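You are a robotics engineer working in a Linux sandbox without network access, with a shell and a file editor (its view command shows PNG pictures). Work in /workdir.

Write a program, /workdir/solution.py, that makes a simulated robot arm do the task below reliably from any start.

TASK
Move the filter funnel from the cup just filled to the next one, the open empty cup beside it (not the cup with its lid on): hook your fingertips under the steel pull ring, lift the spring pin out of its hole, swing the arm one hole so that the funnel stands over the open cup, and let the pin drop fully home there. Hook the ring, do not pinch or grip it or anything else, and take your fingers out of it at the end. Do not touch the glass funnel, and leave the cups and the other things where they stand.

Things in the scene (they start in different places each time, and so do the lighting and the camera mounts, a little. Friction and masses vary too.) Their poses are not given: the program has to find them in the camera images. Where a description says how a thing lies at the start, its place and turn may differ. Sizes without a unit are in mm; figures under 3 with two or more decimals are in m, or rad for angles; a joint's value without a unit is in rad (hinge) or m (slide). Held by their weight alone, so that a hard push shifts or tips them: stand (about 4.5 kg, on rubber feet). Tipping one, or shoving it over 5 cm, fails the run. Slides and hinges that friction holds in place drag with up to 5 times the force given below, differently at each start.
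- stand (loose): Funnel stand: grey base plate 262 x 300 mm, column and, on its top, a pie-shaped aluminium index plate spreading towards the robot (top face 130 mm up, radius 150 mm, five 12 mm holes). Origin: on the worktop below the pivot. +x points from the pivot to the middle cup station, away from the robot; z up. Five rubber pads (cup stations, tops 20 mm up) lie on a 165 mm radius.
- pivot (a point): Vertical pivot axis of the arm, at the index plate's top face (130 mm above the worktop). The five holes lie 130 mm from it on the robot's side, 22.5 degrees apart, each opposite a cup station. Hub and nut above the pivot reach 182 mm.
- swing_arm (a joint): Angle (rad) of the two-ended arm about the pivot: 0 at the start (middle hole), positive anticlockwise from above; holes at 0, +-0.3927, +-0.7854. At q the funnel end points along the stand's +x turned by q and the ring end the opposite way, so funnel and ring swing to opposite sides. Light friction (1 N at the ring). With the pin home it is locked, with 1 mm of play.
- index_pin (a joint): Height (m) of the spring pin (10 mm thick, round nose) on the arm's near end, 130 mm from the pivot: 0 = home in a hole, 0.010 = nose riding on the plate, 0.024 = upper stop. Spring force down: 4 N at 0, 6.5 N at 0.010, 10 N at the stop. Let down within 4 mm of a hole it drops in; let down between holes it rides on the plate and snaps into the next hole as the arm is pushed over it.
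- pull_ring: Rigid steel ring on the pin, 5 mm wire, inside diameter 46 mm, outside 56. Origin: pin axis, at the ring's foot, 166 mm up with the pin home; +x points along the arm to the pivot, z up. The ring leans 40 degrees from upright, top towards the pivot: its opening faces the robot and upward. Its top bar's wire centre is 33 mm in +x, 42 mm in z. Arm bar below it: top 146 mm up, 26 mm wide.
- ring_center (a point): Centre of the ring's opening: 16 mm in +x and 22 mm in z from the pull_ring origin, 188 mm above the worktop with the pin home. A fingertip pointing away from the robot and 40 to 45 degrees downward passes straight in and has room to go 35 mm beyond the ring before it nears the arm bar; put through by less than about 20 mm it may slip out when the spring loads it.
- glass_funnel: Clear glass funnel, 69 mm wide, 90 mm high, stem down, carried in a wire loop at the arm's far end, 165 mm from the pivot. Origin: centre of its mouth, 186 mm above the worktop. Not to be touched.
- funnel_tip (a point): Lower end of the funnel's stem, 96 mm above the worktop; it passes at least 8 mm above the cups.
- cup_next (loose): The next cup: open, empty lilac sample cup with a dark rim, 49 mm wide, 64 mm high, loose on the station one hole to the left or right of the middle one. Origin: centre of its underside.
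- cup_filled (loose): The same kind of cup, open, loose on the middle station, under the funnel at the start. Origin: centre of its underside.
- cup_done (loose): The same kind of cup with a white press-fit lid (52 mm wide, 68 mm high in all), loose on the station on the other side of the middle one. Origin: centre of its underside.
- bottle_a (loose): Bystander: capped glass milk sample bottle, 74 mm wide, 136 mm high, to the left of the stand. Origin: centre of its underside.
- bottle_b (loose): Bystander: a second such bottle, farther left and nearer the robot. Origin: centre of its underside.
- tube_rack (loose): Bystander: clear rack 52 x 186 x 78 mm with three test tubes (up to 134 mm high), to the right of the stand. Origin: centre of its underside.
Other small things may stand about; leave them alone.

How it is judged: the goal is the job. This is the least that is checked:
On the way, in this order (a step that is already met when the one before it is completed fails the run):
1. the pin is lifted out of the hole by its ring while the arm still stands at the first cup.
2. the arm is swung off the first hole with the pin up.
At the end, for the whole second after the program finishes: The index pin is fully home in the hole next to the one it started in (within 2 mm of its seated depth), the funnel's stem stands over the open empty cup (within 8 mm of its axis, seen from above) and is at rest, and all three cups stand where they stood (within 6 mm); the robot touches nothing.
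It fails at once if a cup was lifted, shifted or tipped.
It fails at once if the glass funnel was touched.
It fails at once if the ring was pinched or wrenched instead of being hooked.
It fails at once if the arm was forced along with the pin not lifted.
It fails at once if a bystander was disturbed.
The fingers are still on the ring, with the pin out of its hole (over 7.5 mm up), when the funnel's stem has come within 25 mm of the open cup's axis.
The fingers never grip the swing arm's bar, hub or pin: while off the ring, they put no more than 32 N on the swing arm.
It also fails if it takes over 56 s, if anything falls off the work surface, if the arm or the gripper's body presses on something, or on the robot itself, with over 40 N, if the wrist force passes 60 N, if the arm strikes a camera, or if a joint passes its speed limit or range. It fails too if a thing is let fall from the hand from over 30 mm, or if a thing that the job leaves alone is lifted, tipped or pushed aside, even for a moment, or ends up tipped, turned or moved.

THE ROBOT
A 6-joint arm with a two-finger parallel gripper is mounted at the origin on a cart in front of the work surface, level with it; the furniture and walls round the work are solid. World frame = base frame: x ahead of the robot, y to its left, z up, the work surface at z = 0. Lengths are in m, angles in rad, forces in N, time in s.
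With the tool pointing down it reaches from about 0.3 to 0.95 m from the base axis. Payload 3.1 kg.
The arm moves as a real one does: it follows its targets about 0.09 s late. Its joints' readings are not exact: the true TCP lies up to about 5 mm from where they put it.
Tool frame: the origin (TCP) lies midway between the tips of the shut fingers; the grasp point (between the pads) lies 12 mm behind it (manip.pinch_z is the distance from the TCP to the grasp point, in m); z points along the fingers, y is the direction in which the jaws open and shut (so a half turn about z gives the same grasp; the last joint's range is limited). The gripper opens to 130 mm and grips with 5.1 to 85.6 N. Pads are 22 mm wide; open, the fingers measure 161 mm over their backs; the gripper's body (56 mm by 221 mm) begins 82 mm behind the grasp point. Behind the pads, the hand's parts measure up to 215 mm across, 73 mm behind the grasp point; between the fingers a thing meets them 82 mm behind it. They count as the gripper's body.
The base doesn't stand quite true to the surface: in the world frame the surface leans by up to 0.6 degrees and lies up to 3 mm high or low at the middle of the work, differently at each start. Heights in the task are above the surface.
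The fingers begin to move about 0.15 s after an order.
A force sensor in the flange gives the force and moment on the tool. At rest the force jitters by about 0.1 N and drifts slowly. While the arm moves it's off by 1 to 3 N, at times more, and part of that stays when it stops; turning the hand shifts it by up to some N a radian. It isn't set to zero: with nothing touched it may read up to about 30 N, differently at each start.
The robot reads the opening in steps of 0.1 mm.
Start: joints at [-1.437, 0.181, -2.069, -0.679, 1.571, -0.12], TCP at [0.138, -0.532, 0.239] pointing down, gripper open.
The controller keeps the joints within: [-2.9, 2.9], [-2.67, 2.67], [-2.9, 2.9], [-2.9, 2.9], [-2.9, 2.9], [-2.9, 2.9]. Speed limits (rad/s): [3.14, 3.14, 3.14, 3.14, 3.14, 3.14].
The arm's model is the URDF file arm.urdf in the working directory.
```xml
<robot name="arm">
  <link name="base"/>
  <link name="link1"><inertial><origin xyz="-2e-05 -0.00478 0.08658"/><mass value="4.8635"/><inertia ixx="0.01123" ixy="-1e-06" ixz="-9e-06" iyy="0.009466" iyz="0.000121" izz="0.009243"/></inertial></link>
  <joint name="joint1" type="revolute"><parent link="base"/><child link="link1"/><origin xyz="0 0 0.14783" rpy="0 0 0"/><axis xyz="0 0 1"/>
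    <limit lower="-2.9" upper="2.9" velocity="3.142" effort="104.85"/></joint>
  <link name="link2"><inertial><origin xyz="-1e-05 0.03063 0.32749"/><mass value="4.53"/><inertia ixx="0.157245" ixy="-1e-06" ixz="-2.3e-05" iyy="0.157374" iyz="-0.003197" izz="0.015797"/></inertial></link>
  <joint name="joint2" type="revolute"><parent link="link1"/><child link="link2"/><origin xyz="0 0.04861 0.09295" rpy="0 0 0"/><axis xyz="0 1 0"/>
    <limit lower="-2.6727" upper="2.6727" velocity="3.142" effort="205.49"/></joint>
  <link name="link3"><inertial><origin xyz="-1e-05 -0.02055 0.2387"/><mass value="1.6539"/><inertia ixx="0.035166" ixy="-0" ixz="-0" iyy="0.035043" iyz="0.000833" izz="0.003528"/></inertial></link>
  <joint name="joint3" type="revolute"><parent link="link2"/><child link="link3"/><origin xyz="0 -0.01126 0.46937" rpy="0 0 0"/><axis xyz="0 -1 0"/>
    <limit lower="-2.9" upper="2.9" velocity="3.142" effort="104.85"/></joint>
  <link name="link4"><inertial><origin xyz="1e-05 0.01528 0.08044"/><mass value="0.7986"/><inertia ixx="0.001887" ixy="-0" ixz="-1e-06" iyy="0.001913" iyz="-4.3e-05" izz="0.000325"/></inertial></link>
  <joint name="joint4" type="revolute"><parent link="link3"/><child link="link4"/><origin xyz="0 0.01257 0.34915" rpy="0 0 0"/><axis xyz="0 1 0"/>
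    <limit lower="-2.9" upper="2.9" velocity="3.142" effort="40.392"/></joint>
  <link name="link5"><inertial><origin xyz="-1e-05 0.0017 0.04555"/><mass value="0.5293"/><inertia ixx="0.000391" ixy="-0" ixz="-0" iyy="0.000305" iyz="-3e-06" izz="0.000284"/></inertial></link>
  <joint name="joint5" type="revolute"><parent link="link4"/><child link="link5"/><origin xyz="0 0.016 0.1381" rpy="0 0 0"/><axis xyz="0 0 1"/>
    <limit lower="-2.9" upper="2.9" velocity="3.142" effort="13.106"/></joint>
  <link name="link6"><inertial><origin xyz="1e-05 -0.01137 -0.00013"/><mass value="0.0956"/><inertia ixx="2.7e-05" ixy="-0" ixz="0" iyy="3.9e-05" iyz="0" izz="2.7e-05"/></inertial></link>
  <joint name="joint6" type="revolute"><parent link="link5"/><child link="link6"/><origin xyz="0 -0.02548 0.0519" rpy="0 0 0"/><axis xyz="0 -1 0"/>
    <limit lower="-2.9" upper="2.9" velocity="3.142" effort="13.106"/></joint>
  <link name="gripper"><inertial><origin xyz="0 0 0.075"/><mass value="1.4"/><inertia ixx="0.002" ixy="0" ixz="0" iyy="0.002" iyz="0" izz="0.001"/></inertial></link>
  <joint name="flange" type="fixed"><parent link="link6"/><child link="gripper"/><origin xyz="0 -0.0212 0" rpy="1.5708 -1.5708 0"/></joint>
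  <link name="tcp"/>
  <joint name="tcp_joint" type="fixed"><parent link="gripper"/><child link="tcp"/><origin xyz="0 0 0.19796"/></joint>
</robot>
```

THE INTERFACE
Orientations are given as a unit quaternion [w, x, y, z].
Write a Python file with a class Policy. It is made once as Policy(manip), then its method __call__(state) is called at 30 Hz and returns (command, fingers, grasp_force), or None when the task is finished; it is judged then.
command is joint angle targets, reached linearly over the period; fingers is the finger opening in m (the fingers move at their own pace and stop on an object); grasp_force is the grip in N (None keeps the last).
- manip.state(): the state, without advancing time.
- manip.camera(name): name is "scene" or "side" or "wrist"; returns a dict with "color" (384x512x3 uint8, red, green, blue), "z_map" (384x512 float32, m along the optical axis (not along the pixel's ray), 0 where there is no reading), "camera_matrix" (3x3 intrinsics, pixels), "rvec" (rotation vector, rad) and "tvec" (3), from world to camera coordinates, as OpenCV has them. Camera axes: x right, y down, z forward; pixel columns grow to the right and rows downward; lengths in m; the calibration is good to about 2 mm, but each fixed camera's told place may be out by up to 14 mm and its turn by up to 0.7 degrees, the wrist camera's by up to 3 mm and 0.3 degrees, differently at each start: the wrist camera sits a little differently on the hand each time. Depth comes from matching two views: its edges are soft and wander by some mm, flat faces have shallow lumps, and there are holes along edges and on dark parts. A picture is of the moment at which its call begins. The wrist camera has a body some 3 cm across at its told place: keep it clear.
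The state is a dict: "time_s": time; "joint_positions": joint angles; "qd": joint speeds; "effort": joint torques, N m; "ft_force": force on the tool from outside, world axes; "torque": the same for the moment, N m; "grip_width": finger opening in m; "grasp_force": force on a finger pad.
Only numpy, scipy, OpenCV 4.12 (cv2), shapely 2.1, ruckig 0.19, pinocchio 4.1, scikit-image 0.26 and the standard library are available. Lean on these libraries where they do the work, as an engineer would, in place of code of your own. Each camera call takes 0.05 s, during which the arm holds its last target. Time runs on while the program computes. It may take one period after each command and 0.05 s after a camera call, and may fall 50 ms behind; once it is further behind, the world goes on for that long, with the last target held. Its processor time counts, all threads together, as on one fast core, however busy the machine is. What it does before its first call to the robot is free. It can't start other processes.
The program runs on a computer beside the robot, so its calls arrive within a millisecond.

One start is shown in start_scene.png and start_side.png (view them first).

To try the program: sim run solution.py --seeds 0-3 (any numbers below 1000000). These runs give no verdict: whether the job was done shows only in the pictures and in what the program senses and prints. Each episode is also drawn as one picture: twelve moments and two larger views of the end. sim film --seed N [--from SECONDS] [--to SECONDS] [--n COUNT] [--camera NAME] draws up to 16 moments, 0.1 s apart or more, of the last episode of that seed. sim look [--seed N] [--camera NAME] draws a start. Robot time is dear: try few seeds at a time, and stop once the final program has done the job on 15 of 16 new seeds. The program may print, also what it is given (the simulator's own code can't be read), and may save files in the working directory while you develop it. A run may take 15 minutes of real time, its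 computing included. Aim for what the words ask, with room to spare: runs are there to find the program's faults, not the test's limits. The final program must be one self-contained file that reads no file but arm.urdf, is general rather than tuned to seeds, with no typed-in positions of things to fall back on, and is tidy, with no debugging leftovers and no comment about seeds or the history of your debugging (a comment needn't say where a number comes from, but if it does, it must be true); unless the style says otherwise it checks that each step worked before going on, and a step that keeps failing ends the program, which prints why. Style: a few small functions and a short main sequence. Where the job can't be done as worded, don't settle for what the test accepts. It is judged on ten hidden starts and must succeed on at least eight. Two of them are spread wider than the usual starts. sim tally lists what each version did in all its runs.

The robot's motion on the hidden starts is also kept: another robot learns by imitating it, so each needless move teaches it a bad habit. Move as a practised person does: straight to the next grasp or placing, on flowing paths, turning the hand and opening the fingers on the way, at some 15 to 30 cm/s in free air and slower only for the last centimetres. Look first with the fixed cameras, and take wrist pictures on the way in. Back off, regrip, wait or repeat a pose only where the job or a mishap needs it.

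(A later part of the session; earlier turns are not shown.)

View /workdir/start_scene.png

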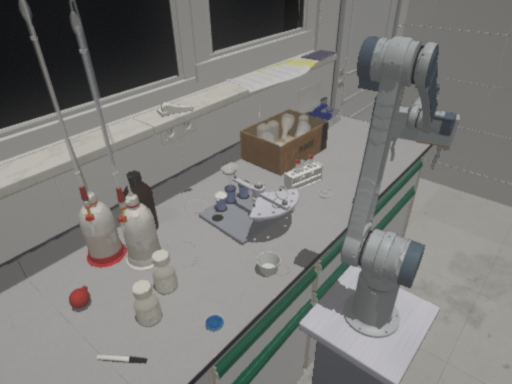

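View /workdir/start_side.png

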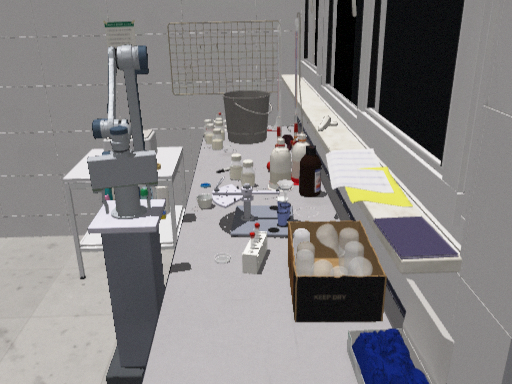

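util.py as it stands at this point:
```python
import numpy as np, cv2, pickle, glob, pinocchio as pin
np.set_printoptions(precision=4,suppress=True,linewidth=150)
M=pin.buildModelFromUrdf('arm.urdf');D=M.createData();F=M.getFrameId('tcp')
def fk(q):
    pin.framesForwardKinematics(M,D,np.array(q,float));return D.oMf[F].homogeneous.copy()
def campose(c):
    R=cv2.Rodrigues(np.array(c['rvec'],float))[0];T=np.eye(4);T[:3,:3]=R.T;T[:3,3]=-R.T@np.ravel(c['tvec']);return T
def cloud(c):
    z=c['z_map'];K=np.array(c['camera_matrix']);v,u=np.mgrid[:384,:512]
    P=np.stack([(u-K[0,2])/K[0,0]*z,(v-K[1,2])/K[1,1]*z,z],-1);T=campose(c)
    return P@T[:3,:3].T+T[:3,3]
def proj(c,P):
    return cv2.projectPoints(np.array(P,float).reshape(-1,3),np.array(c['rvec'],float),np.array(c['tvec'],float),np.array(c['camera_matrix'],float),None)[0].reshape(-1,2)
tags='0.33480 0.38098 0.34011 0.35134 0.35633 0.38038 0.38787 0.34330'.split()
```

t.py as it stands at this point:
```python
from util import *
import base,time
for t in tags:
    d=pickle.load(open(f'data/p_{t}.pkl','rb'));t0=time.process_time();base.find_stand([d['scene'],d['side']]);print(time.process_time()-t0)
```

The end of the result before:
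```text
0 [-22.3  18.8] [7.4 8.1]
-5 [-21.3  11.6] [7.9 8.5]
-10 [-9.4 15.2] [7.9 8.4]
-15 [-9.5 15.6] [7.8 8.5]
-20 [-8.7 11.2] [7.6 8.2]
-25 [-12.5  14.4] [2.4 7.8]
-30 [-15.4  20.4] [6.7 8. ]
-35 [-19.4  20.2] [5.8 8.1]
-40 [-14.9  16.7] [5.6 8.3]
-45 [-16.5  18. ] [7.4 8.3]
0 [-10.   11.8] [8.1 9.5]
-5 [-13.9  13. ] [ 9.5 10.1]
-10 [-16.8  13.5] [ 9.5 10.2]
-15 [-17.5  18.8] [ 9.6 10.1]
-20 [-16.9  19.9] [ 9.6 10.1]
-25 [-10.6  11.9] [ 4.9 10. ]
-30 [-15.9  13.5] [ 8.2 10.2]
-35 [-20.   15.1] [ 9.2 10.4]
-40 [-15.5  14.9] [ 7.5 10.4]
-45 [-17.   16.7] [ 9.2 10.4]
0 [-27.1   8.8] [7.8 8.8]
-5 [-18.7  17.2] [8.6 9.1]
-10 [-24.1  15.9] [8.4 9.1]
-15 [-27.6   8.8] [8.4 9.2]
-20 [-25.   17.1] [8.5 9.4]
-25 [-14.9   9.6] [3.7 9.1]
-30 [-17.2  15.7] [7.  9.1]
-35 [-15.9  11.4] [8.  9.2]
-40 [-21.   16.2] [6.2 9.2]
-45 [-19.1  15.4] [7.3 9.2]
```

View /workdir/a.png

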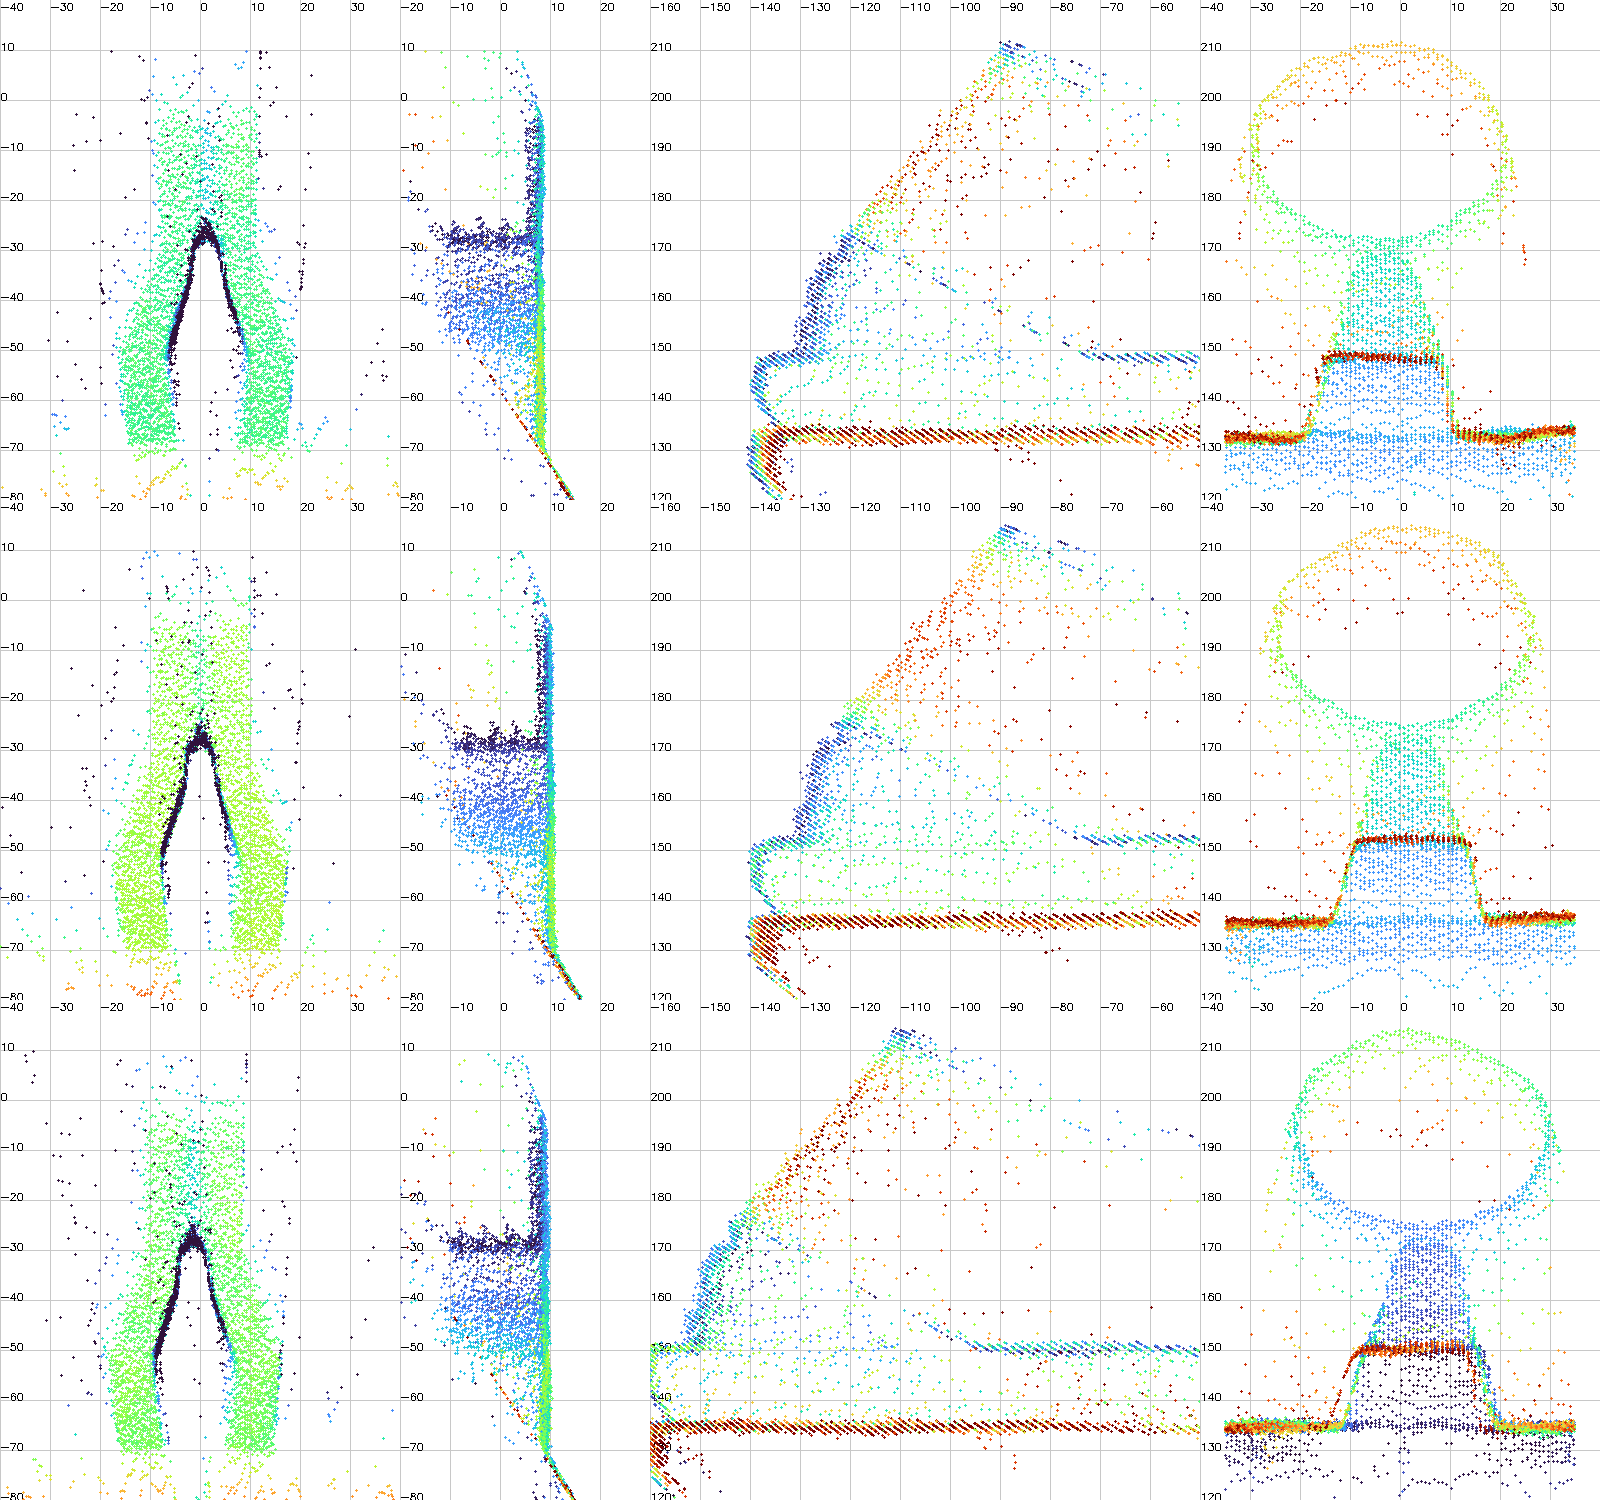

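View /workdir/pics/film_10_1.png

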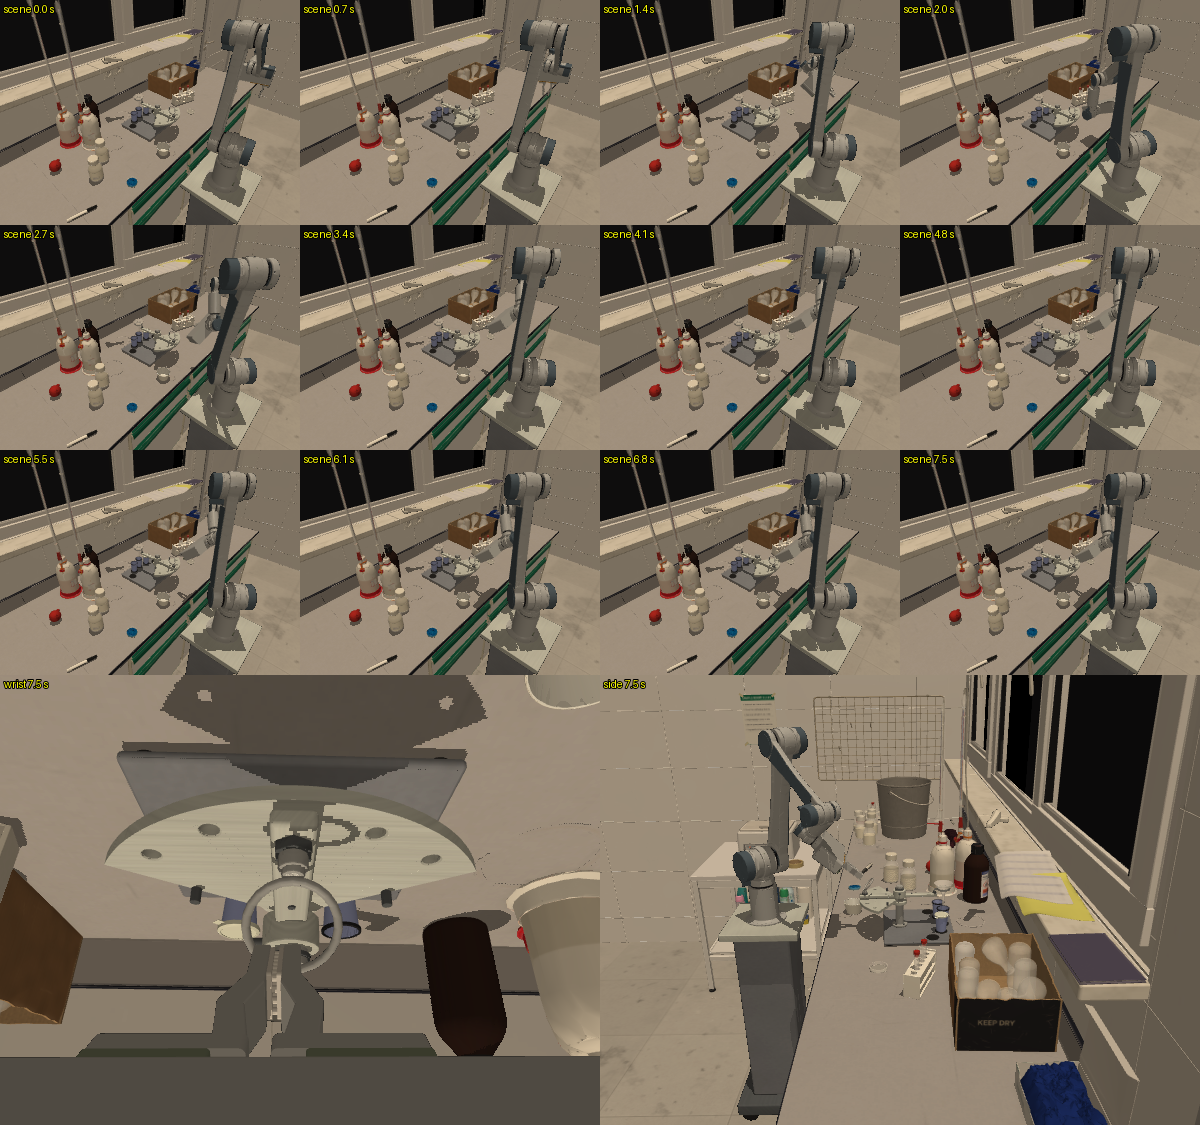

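```bash
cd /workdir; cat > solution.py <<'E'
"""Index the funnel arm to the open cup: hook the ring, lift the pin, swing one hole, let it drop.

The hand's place is written [x, y, z, yaw, lift, depth]: the stand's origin, the swing arm's
heading, the hand's rise above the ring's home position and how far the tips are through the ring.
"""
from collections import namedtuple

import cv2
import numpy as np
import pinocchio as pin
from scipy.interpolate import CubicHermiteSpline
from scipy.ndimage import map_coordinates
from scipy.optimize import least_squares

DT = 1 / 30
YAW, LIFT, DEPTH = 3, 4, 5

HOLE_STEP = np.pi / 8
HOLE_RADIUS = 0.130
PLATE_RADIUS, PLATE_TOP = 0.150, 0.130
CUP_RADIUS, CUP_TOP = 0.165, 0.086
RING_CENTRE = np.array([-0.114, 0.0, 0.188])
RING_RADIUS, RING_LEAN = 0.0255, np.radians(40)

LOOK_DEPTH, HOOK_DEPTH, CLEAR_DEPTH = -0.12, 0.031, -0.04
AIM_HIGH = 0.003      # the fingers enter this far above the ring's centre
SLACK = 0.011         # the hand rises this far before the fingers meet the ring
PIN_UP = 0.017        # midway between clearing the plate and the upper stop
FINGER_FACE = 0.009   # tool x of the fingers' side that faces the wrist camera
# So near the base the fingers can only point outwards with the wrist flipped (joint 5 negative).
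FLIPPED_WRIST = np.array([0.0, 0.0, -2.0, 1.8, -np.pi / 2, 0.0])

MODEL = pin.buildModelFromUrdf("arm.urdf")
DATA = MODEL.createData()
TCP = MODEL.getFrameId("tcp")
cv2.setNumThreads(1)

View = namedtuple("View", "shot stand angle pin_height")


class StepFailed(Exception):
    """A step's check did not pass; the message says why."""


# Kinematics

def frame(x, y, z, yaw=0.0, pitch=0.0):
    return pin.SE3(pin.rpy.rpyToMatrix(0.0, pitch, yaw), np.array([x, y, z], float))


def transform(pose, points):
    return points @ pose.rotation.T + pose.translation


def hand_pose(place):
    """Tool pose square to the ring's opening, jaws level, camera underneath."""
    ring = frame(*(RING_CENTRE + [0, 0, place[LIFT]]), pitch=np.pi / 2 + RING_LEAN)
    return frame(*place[:4]) * ring * frame(-AIM_HIGH, 0, place[DEPTH])


def tcp_pose(q):
    pin.framesForwardKinematics(MODEL, DATA, q)
    return DATA.oMf[TCP].copy()


def solve_pose(pose, q):
    """Joint angles near q that put the tool at a pose."""
    for _ in range(60):
        error = pin.log6(tcp_pose(q).actInv(pose)).vector
        if np.linalg.norm(error) < 1e-5 and np.all(abs(q) < MODEL.upperPositionLimit - 0.02):
            return q
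        jacobian = pin.computeFrameJacobian(MODEL, DATA, q, TCP)
        step = np.linalg.lstsq(jacobian, error, rcond=1e-3)[0]
        q = q + step / max(1, abs(step).max() / 0.3)
    raise StepFailed("the ring is out of reach")


def solve_position(point, q):
    """Joint angles that put the TCP at a point, keeping the wrist joints of q."""
    for _ in range(4):
        jacobian = pin.computeFrameJacobian(MODEL, DATA, q, TCP, pin.LOCAL_WORLD_ALIGNED)
        q = q + np.r_[np.linalg.solve(jacobian[:3, :3], point - tcp_pose(q).translation), 0, 0, 0]
    return q


# Perception

def world_to_camera(shot):
    return pin.SE3(cv2.Rodrigues(shot["rvec"])[0], np.ravel(shot["tvec"]))


def cloud(shot, stride=1):
    v, u = stride * np.array(np.nonzero(shot["z_map"][::stride, ::stride]))
    rays = np.c_[u, v, np.ones(len(u))] @ np.linalg.inv(shot["camera_matrix"]).T
    return transform(world_to_camera(shot).inverse(), rays * shot["z_map"][v, u, None])


def sample(shot, grid):
    """Red level seen at a grid of world points, and how far behind each the seen surface lies."""
    p = (transform(world_to_camera(shot), grid) @ shot["camera_matrix"].T).astype(np.float32)
    pixels = p[..., :2] / p[..., 2:]
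    red = cv2.remap(shot["color"][..., 0].astype(np.float32), pixels, None, cv2.INTER_LINEAR)
    return red, cv2.remap(shot["z_map"], pixels, None, cv2.INTER_NEAREST) - p[..., 2]


def raised_points(shot):
    """Where, seen from above, things stand as high over the worktop as the plate and swing arm."""
    p = cloud(shot)
    p = p[(p[:, 0] > 0.25) & (p[:, 0] < 0.99) & (abs(p[:, 1]) < 0.69)]
    rows, plane = np.c_[p[:, :2], np.ones(len(p))], np.zeros(3)
    for band in (0.04, 0.015, 0.006):
        near = np.flatnonzero(abs(p[:, 2] - rows @ plane) < band)[::10]
        plane = np.linalg.lstsq(rows[near], p[near, 2], rcond=None)[0]
    height = p[:, 2] - rows @ plane
    return p[(height > 0.115) & (height < 0.195), :2]


def find_stand(shots):
    """Rough [x, y, z, yaw] of the stand: match the outline of plate, hub, arm and funnel."""
    cell, corner, half = 0.005, np.array([0.1, -0.7]), 44
    seen = np.zeros((180, 280), np.float32)
    for shot in shots:
        seen[tuple(np.rint((raised_points(shot) - corner) / cell).astype(int).T)] = 1
    seen = cv2.morphologyEx(seen, cv2.MORPH_CLOSE, np.ones((3, 3)))
    x, y = np.mgrid[-half:half + 1, -half:half + 1] * cell
    matches = []
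    for yaw in np.radians(np.arange(-60, 61, 3)):
        w = (x + 1j * y) * np.exp(-1j * yaw)
        outline = ((abs(w) < PLATE_RADIUS) & (abs(np.angle(-w)) < 1.0) | (abs(w) < 0.025)
                   | (abs(w.imag) < 0.012) & (abs(w.real) < 0.14) | (abs(w - CUP_RADIUS) < 0.03))
        scores = cv2.matchTemplate(seen, outline.astype(np.float32), cv2.TM_CCOEFF_NORMED)
        _, score, _, (col, row) = cv2.minMaxLoc(scores)
        matches.append((score, *(corner + cell * np.array([row + half, col + half])), 0.0, yaw))
    score, *stand = max(matches)
    if score < 0.55:
        raise StepFailed("the fixed cameras do not show the stand")
    return np.array(stand)


def camera_error(points, tool):
    """Shift of the wrist camera's points from the truth, told by where it sees the shut fingers."""
    x, y, z = transform(tool.inverse(), points).T
    face = (abs(x - FINGER_FACE) < 0.005) & (abs(y) < 0.025) & (z > -0.065) & (z < -0.045)
    if face.sum() < 50:
        raise StepFailed("the wrist camera does not show shut fingers")
    return tool.rotation @ [np.percentile(x[face], 65) - FINGER_FACE,
                            np.percentile(y[face], [5, 95]).mean(), 0]


def fit_plate(shot, points, guess):
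    """Exact [x, y, z, yaw] of the stand, from the plate's height and its uncovered holes."""
    x, y, z = transform(frame(*guess).inverse(), points).T
    top = (np.hypot(x, y) < 0.125) & (abs(y) < -x) & (abs(z - PLATE_TOP) < 0.014)
    if top.sum() < 100:
        raise StepFailed("the wrist camera does not show the index plate")
    level = frame(*guess) * frame(0, 0, np.median(z[top]))

    cell, corner = 0.001, np.array([-0.18, -0.14, 0])
    grid = corner + cell * np.dstack([*np.mgrid[:140, :280], np.zeros((140, 280))])
    red, behind = sample(shot, transform(level, grid))
    on_plate = cv2.blur((abs(behind) < 0.012).astype(np.float32), (19, 19)) > 0.8
    disc = (np.hypot(*np.mgrid[-9:10, -9:10]) > 6).astype(np.float32)
    holes = np.pad(cv2.matchTemplate(red, disc, cv2.TM_CCOEFF_NORMED), 9).clip(0) * on_plate

    best = np.zeros(3)
    for step in (0.002, 0.0002):
        tries = best + np.mgrid[-15:16, -15:16, -8:9].reshape(3, -1).T * [step, step, 8 * step]
        angles = tries[:, 2:] + HOLE_STEP * np.arange(-2, 3)
        rows = (tries[:, :1] - HOLE_RADIUS * np.cos(angles) - corner[0]) / cell
        cols = (tries[:, 1:2] - HOLE_RADIUS * np.sin(angles) - corner[1]) / cell
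        scores = map_coordinates(holes, [rows, cols], order=1)
        winner = (scores ** 2).sum(axis=1).argmax()
        best = tries[winner]
    if (scores[winner] > 0.4).sum() < 3:
        raise StepFailed("the wrist camera does not show the plate's holes")
    return np.r_[level.act(np.r_[best[:2], -PLATE_TOP]), guess[YAW] + best[2]]


def fit_ring(points, tool, stand, angle):
    """The swing arm's angle and the pin's height, from the ring seen near a given angle."""
    x, y, z = transform(tool.inverse(), points).T
    fingers = (abs(x) < 0.013) & (abs(y) < np.maximum(0.013, -0.45 * z)) & (z < 0.01)
    home = frame(0, 0, 0, angle) * frame(*RING_CENTRE, pitch=RING_LEAN)
    p = transform(frame(*stand).inverse(), points[~fingers])
    p = transform(home.inverse(), p[p[:, 2] > 0.168])
    p = p[(abs(p[:, 0] + 0.005) < 0.018) & (np.linalg.norm(p, axis=1) < 0.055)]

    def off_wire(centre):
        d = p - centre
        return np.c_[0.5 * d[:, 0], np.hypot(d[:, 1], d[:, 2]) - RING_RADIUS].ravel()

    if len(p) < 40:
        raise StepFailed("the wrist camera does not show the ring")
    fits = [least_squares(off_wire, home.rotation.T @ [0, 0, height], loss="cauchy", f_scale=0.002)
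            for height in (0.001, PIN_UP)]
    x, y, z = home.act(min(fits, key=lambda fit: fit.cost).x)
    return np.arctan2(-y, -x), z - RING_CENTRE[2]


def open_cup_angle(view):
    """Arm angle that serves the open cup: the other side cup shows its white lid."""
    patch = np.dstack([*np.mgrid[-6:7, -6:7] * 0.002, np.zeros((13, 13))]) + [CUP_RADIUS, 0, CUP_TOP]
    cups = []
    for angle in (-HOLE_STEP, HOLE_STEP):
        red, behind = sample(view.shot, transform(frame(*view.stand) * frame(0, 0, 0, angle), patch))
        if (behind > -0.04).sum() < 15:
            raise StepFailed("a side cup is hidden")
        cups.append((np.median(red[behind > -0.04]), angle))
    (dark, angle), (bright, _) = sorted(cups)
    if bright < 1.25 * dark:
        raise StepFailed("the open cup cannot be told from the lidded one")
    return angle


def survey(shot, tool, stand, angle):
    """Measure stand, arm and pin in a wrist picture, given a rough stand pose and arm angle."""
    points = cloud(shot, 2)
    error = camera_error(points, tool)
    points = points - error
    shot = dict(shot, tvec=world_to_camera(shot).act(error))
    stand = fit_plate(shot, points, stand)
    return View(shot, stand, *fit_ring(points, tool, stand, angle))


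# Motion: each step is a generator of joint targets, one per period.

class Policy:
    def __init__(self, manip):
        self.manip = manip
        self.state = self.q = self.stand = self.place = self.rate = None
        self.steps = self.run()

    def __call__(self, state):
        self.state = state
        try:
            self.q = next(self.steps)
        except StopIteration:
            return None
        except StepFailed as why:
            print(f"Stopped: {why}.")
            return None
        return self.q, 0.0, 20.0

    def run(self):
        self.stand = find_stand([self.manip.camera(name) for name in ("scene", "side")])
        yield from self.reach()
        view = self.look()
        target = open_cup_angle(view)
        for _ in range(3):
            try:
                yield from self.hook(view)
                yield from self.lift()
                yield from self.swing(target)
                yield from self.move(LIFT, 0.0, 0.9)
            except StepFailed as why:
                print(f"Backing out: {why}.")
                yield from self.move(LIFT, 0.0, 0.9, max_force=40)
            yield from self.move(DEPTH, CLEAR_DEPTH, 0.8, max_force=40)
            view = self.look()
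            if abs(view.angle - target) * HOLE_RADIUS < 0.004 and view.pin_height < 0.004:
                print("Done: the pin is home and the funnel stands over the open cup.")
                return
        raise StepFailed("the pin is not home at the open cup after three tries")

    def reach(self):
        """Go straight to the ring's approach line, turning the wrist, and arrive moving along it."""
        q = self.state["joint_positions"]
        self.place = np.r_[self.stand, 0.0, LOOK_DEPTH]
        self.rate = np.r_[np.zeros(5), 0.05]
        pose = hand_pose(self.place)
        start = np.r_[tcp_pose(q).translation, q[3:]]
        end = np.r_[pose.translation, solve_pose(pose, FLIPPED_WRIST)[3:]]
        ticks = round(max(np.linalg.norm((end - start)[:3]) / 0.2, abs(end - start).max() / 1.2) / DT)
        arrival = np.r_[self.rate[DEPTH] * pose.rotation[:, 2], 0, 0, 0]
        path = CubicHermiteSpline([0, ticks * DT], [start, end], [np.zeros(6), arrival])
        for point in path(DT * np.arange(1, ticks + 1)):
            q = solve_position(point[:3], np.r_[q[:3], point[3:]])
            yield q

    def hook(self, view):
        """Pass the shut fingertips through the ring."""
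        self.stand = view.stand
        goal = np.r_[view.stand + [0, 0, 0, view.angle], max(view.pin_height, 0.0), HOOK_DEPTH]
        yield from self.glide(goal, 1.4, max_force=10)

    def lift(self):
        """Raise the pin clear of the plate."""
        yield from self.move(LIFT, SLACK + PIN_UP, 0.9)
        yield from self.trim(LIFT, lambda view: PIN_UP - view.pin_height, 0.004, 0.010,
                             "the pin did not come up with the fingers")

    def swing(self, target):
        """Carry the ring round the pivot until the pin is over the target hole."""
        yield from self.move(YAW, self.stand[YAW] + target, 1.3)
        yield from self.trim(YAW, lambda view: target - view.angle, 0.018, 0.1,
                             "the swing arm did not follow to the next hole")

    def trim(self, axis, shortfall, tolerance, most, complaint):
        """Check a move in a wrist picture and make up a small shortfall."""
        for _ in range(3):
            yield from [self.q] * 3  # the arm follows about three periods late
            error = shortfall(self.look())
            if abs(error) < tolerance:
                return
            if abs(error) > most:
                break
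            yield from self.move(axis, self.place[axis] + error, 0.3)
        raise StepFailed(complaint)

    def look(self, retries=2):
        """Survey the stand with the wrist camera; a picture that cannot be read is taken again."""
        tool = tcp_pose(self.manip.state()["joint_positions"])
        try:
            return survey(self.manip.camera("wrist"), tool, self.stand, self.place[YAW] - self.stand[YAW])
        except StepFailed:
            if not retries:
                raise
            return self.look(retries - 1)

    def move(self, axis, value, seconds, max_force=22):
        """Change one coordinate of the hand's place."""
        goal = self.place.copy()
        goal[axis] = value
        yield from self.glide(goal, seconds, max_force)

    def glide(self, goal, seconds, max_force):
        """Ease to a place, giving up if the wrist force changes by more than max_force."""
        force = self.state["ft_force"]
        path = CubicHermiteSpline([0, seconds], [self.place, goal], [self.rate, np.zeros(6)])
        self.rate = np.zeros(6)
        for place in path(np.linspace(DT, seconds, round(seconds / DT))):
            if np.linalg.norm(self.state["ft_force"] - force) > max_force:
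                raise StepFailed("the hand met too much resistance")
            q = solve_pose(hand_pose(place), self.q)
            self.place = place
            yield q
E
cat > t.py <<'E'
from util import *
import solution as s,time,sys
def tr(fr,ev,arg):
    if ev=='return':
        l=fr.f_locals;n=fr.f_code.co_name
        if n=='fit_plate': print('  holes',l['scores'][l['winner']],end='');ims.append(np.hstack([l['red'],l['holes']*255]))
        if n=='open_cup_angle': print('  cups',np.array(l['cups'])[:,0])
        if n=='camera_error': print('  cam',(l['tool'].rotation.T@arg*1e3).round(1),end='')
        if n=='fit_ring': print(' ring',len(l['p']),(min(l['fits'],key=lambda f:f.cost).x*1e3).round(1))
ims=[]
if __name__=='__main__':
  for f in sorted(glob.glob('data/w_*')):
    S,out=pickle.load(open(f,'rb'));g=np.r_[S[:3,3],np.arctan2(S[1,0],S[0,0])]
    for c,st in out:
        t0=time.process_time();v=s.survey(c,s.tcp_pose(st['joint_positions']),g,0.);t=time.process_time()-t0
        print(v.stand,round(v.angle*130,2),round(v.pin_height*1e3,2),round(t,3))
        sys.setprofile(tr);s.open_cup_angle(s.survey(c,s.tcp_pose(st['joint_positions']),g,0.));sys.setprofile(None)
  cv2.imwrite('a.png',np.vstack([np.hstack(ims[i:i+3]) for i in (0,3,6)]))
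E
OMP_NUM_THREADS=1 python3 t.py
```

View /workdir/a.png

```text
[ 0.5187 -0.21    0.0023 -0.5144] 3.76 -0.5 0.037
  cam [-0.8  1.4  0. ]  holes [0.8636 0.8184 0.     0.4466 0.815 ] ring 132 [ 2.4 -3.2  1.4]
  cups [ 65.6836 171.8564]
[ 0.5187 -0.21    0.0024 -0.5144] 3.44 -0.19 0.025
  cam [-0.8  1.2  0. ]  holes [0.8544 0.8166 0.     0.4484 0.7882] ring 155 [ 1.7 -3.   1.2]
  cups [ 64.2637 173.248 ]
[ 0.5187 -0.21    0.0023 -0.5144] 3.62 0.4 0.025
  cam [-0.9  1.2  0. ]  holes [0.8537 0.8138 0.     0.3159 0.7426] ring 212 [ 1.2 -3.1  1.5]
  cups [ 75.5879 174.4688]
[ 0.5696  0.0082  0.0067 -0.2302] 2.41 -0.26 0.033
  cam [ 1.2  0.3 -0. ]  holes [0.8993 0.8728 0.     0.9033 0.858 ] ring 143 [ 1.4 -2.1  0.8]
  cups [202.8242  59.125 ]
[ 0.5696  0.0082  0.0065 -0.2302] 1.75 0.03 0.025
  cam [1.2 0.2 0. ]  holes [0.8866 0.8705 0.     0.9031 0.8505] ring 162 [ 0.5 -1.5  0.4]
  cups [203.6367  60.2207]
[ 0.5691  0.0077  0.0066 -0.2366] 2.01 0.46 0.026
  cam [ 1.2  0.1 -0. ]  holes [0.9086 0.8516 0.     0.9155 0.8129] ring 207 [ 0.1 -1.8  0.7]
  cups [205.0732  61.4648]
[ 0.5422 -0.1201  0.0047  0.0156] -0.21 0.37 0.028
  cam [ 0.2 -0.8 -0. ]  holes [0.9048 0.9097 0.     0.8901 0.8948] ring 166 [1.4 0.2 1.7]
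  cups [173.      79.0186]
[ 0.5422 -0.1201  0.0047  0.0156] -0.37 0.38 0.023
  cam [ 0.2 -0.7 -0. ]  holes [0.9082 0.9048 0.     0.89   0.8984] ring 234 [0.8 0.3 1.1]
  cups [175.2812  79.4688]
[ 0.5424 -0.1199  0.0047  0.014 ] 0.06 0.56 0.024
  cam [ 0.2 -1.  -0. ]  holes [0.9121 0.9119 0.     0.8892 0.8899] ring 279 [ 0.2 -0.1  0.9]
  cups [175.9946  79.3125]
[ WARN:0@1.071] global loadsave.cpp:1063 imwrite_ Unsupported depth image for selected encoder is fallbacked to CV_8U.
```

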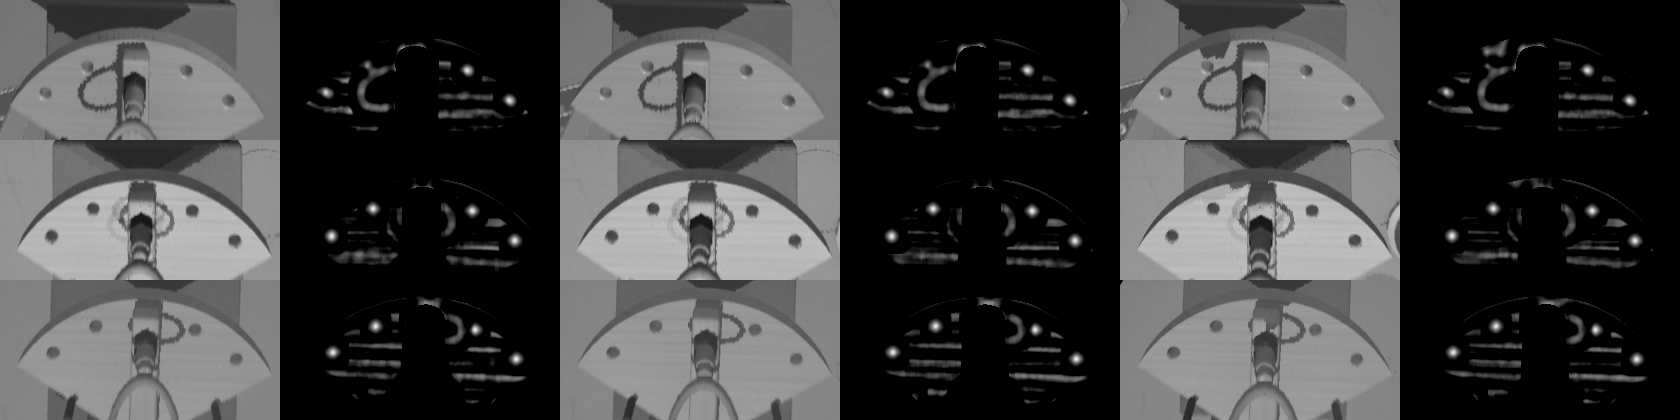

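```bash
cd /workdir; python3 - <<'E'
s=open('solution.py').read()
s=s.replace("target = open_cup_angle(view)","target = view.angle + open_cup_angle(view)")
open('solution.py','w').write(s)
E
cat > tail.py <<'E'

import pickle
_survey=survey; LOG={'shots':[],'tr':[]}
def survey(shot,tool,stand,angle):
    LOG['shots'].append((shot,tool.homogeneous,stand,angle))
    try: v=_survey(shot,tool,stand,angle)
    except StepFailed as e: print('LOOKFAIL',e);raise
    print('t%.2f'%LOG['tr'][-1][0],v.stand.round(4),'hand %.1f arm %.1f pin %.1f'%(angle*130,v.angle*130,v.pin_height*1e3))
    return v
_fs=find_stand
def find_stand(sh):
    LOG['fixed']=sh;LOG['tag']='%.5f'%abs(sh[0]['tvec'].ravel()[0]);r=_fs(sh);print(LOG['tag'],r.round(3));return r
_P=Policy
class Policy(_P):
    def __call__(s,st):
        LOG['tr'].append((st['time_s'],st,s.place))
        r=_P.__call__(s,st)
        if r is None: pickle.dump(LOG,open('data/r_%s.pkl'%LOG['tag'],'wb'))
        return r
E
cat solution.py tail.py > dbg.py; sim run dbg.py --seeds 1-2
cat > f.py <<'E'
from util import *
import sys
L=pickle.load(open(f'data/r_{sys.argv[1]}.pkl','rb'));f0=None
for t,st,p in L['tr'][::3]:
    if p is None or p[5]<=-.12: continue
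    if f0 is None: f0=st['ft_force']
    c,s=np.cos(p[3]),np.sin(p[3]);f=st['ft_force']-f0
    print(round(t,2),p[3:],np.array([c*f[0]+s*f[1],-s*f[0]+c*f[1],f[2]]).round(1))
E
python3 f.py 0.38098
```

```text
seed 1: ran (10.33 s)
  peaks (forces smoothed over 0.04 s; joint_speed as a share of its limit): {'wrist_N': 10.7, 'joint_speed': 0.61}
  printed:
    0.38098 [ 0.555 -0.12   0.     0.052]
    t3.33 [ 0.5422 -0.1199  0.0048  0.0156] hand 0.0 arm -0.1 pin 0.4
    t5.78 [ 0.5422 -0.1191  0.0049  0.0156] hand -0.1 arm 0.5 pin 17.2
    t7.23 [ 0.5424 -0.1197  0.005   0.0172] hand 51.0 arm 49.3 pin 17.4
    t8.98 [ 0.5422 -0.1199  0.0048  0.0156] hand 51.0 arm 50.5 pin 0.3
    Done: the pin is home and the funnel stands over the open cup.
seed 2: ran (9.97 s)
  peaks (forces smoothed over 0.04 s; joint_speed as a share of its limit): {'wrist_N': 11.27, 'joint_speed': 0.61}
  printed:
    0.34011 [ 0.515 -0.2    0.    -0.471]
    t2.77 [ 0.5183 -0.2098  0.0024 -0.5192] hand 0.0 arm 4.3 pin -0.2
    t5.22 [ 0.5191 -0.21    0.0023 -0.5176] hand 4.3 arm 4.7 pin 16.8
    LOOKFAIL the wrist camera does not show the plate's holes
    LOOKFAIL the wrist camera does not show the plate's holes
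    LOOKFAIL the wrist camera does not show the plate's holes
    Backing out: the wrist camera does not show the plate's holes.
    LOOKFAIL the wrist camera does not show the plate's holes
    LOOKFAIL the wrist camera does not show the plate's holes
    LOOKFAIL the wrist camera does not show the plate's holes
    Stopped: the wrist camera does not show the plate's holes.
seed 1 drawn, picture: /workdir/pics/film_13_1.png
seed 2 drawn, picture: /workdir/pics/film_13_2.png
2 run
3.45 [ 0.0521  0.     -0.116 ] [0. 0. 0.]
3.55 [ 0.0509  0.     -0.1076] [ 0.3  1.1 -0.2]
3.65 [ 0.0488  0.     -0.0969] [-0.1  0.7 -0.6]
3.75 [ 0.046   0.0001 -0.0844] [ 1.4  0.9 -0.2]
3.85 [ 0.0427  0.0001 -0.0705] [ 0.8  1.  -0.4]
3.95 [ 0.039   0.0001 -0.0558] [-0.9  0.4 -1.6]
4.05 [ 0.0351  0.0002 -0.0407] [0.4 1.5 0.2]
4.15 [ 0.0311  0.0002 -0.0259] [0.6 0.5 0.4]
4.25 [ 0.0272  0.0003 -0.0118] [ 0.2  0.1 -0.4]
4.35 [0.0236 0.0003 0.0012] [0.5 0.9 0.3]
4.45 [0.0205 0.0003 0.0124] [0.2 0.5 0.2]
4.55 [0.0179 0.0004 0.0214] [1.5 1.3 0.4]
4.65 [0.0161 0.0004 0.0277] [1.1 0.1 0. ]
4.75 [0.0152 0.0004 0.0308] [0.7 1.1 0.2]
4.85 [0.0151 0.0008 0.031 ] [1.  0.9 0. ]
4.95 [0.0151 0.0029 0.031 ] [ 0.2  0.5 -0.2]
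5.05 [0.0151 0.0062 0.031 ] [-0.   1.1 -0.5]
5.15 [0.0151 0.0104 0.031 ] [ 0.7  1.  -0.2]
5.25 [0.0151 0.015  0.031 ] [ 0.3  1.8 -6.9]
5.35 [0.0151 0.0194 0.031 ] [ 0.5  0.4 -7. ]
5.45 [0.0151 0.0234 0.031 ] [ 0.5  0.9 -8.2]
5.55 [0.0151 0.0264 0.031 ] [ 0.7  1.1 -8.7]
5.65 [0.0151 0.0279 0.031 ] [ -0.2   1.1 -10. ]
5.75 [0.0151 0.028  0.031 ] [-0.1  1.5 -9.6]
5.9 [0.0181 0.028  0.031 ] [-0.9  0.8 -9.9]
6.0 [0.0328 0.028  0.031 ] [-2.8  0.2 -9.6]
6.1 [0.0579 0.028  0.031 ] [-3.3  2.1 -9.8]
6.2 [0.0912 0.028  0.031 ] [-3.7  4.3 -9.1]
6.3 [0.1306 0.028  0.031 ] [-3.6  3.5 -9.8]
6.4 [0.1739 0.028  0.031 ] [-4.2  4.1 -8.7]
6.5 [0.219 0.028 0.031] [-4.   2.5 -9.4]
6.6 [0.2638 0.028  0.031 ] [-2.2  2.8 -9.7]
6.7 [0.306 0.028 0.031] [-3.3  1.4 -8.8]
6.8 [0.3436 0.028  0.031 ] [ -1.5   2.4 -10.2]
6.9 [0.3744 0.028  0.031 ] [-1.3  1.4 -9.6]
7.0 [0.3963 0.028  0.031 ] [-1.   1.1 -9. ]
7.1 [0.4071 0.028  0.031 ] [-1.3  1.  -9. ]
7.2 [0.4078 0.028  0.031 ] [-1.3  0.9 -9.4]
7.35 [0.4078 0.0276 0.031 ] [-1.2  0.3 -9.3]
7.45 [0.4078 0.0255 0.031 ] [-0.8  0.4 -8.7]
7.55 [0.4078 0.0221 0.031 ] [-1.6  0.6 -7.9]
7.65 [0.4078 0.0178 0.031 ] [-1.3 -0.3 -6.9]
7.75 [0.4078 0.0132 0.031 ] [-1.4 -0.9 -5. ]
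7.85 [0.4078 0.0087 0.031 ] [-0.9 -0.7 -4.2]
7.95 [0.4078 0.0047 0.031 ] [ 0.  -2.3  0.4]
8.05 [0.4078 0.0017 0.031 ] [ 1.  -0.8 -0.2]
8.15 [0.4078 0.0001 0.031 ] [ 1.6 -1.6  0.4]
8.25 [0.4078 0.     0.0296] [ 1.2 -1.5 -0.4]
8.35 [0.4078 0.     0.023 ] [ 3.3 -1.  -1. ]
8.45 [0.4078 0.     0.0126] [ 2.8 -1.6 -1.4]
8.55 [ 0.4078  0.     -0.0001] [ 1.8 -1.  -0.5]
8.65 [ 0.4078  0.     -0.0133] [ 1.4 -1.5 -0.8]
8.75 [ 0.4078  0.     -0.0254] [ 2.  -1.6 -0.4]
8.85 [ 0.4078  0.     -0.0347] [ 1.4 -2.2 -0.4]
8.95 [ 0.4078  0.     -0.0396] [ 0.8 -1.3 -0.7]
```

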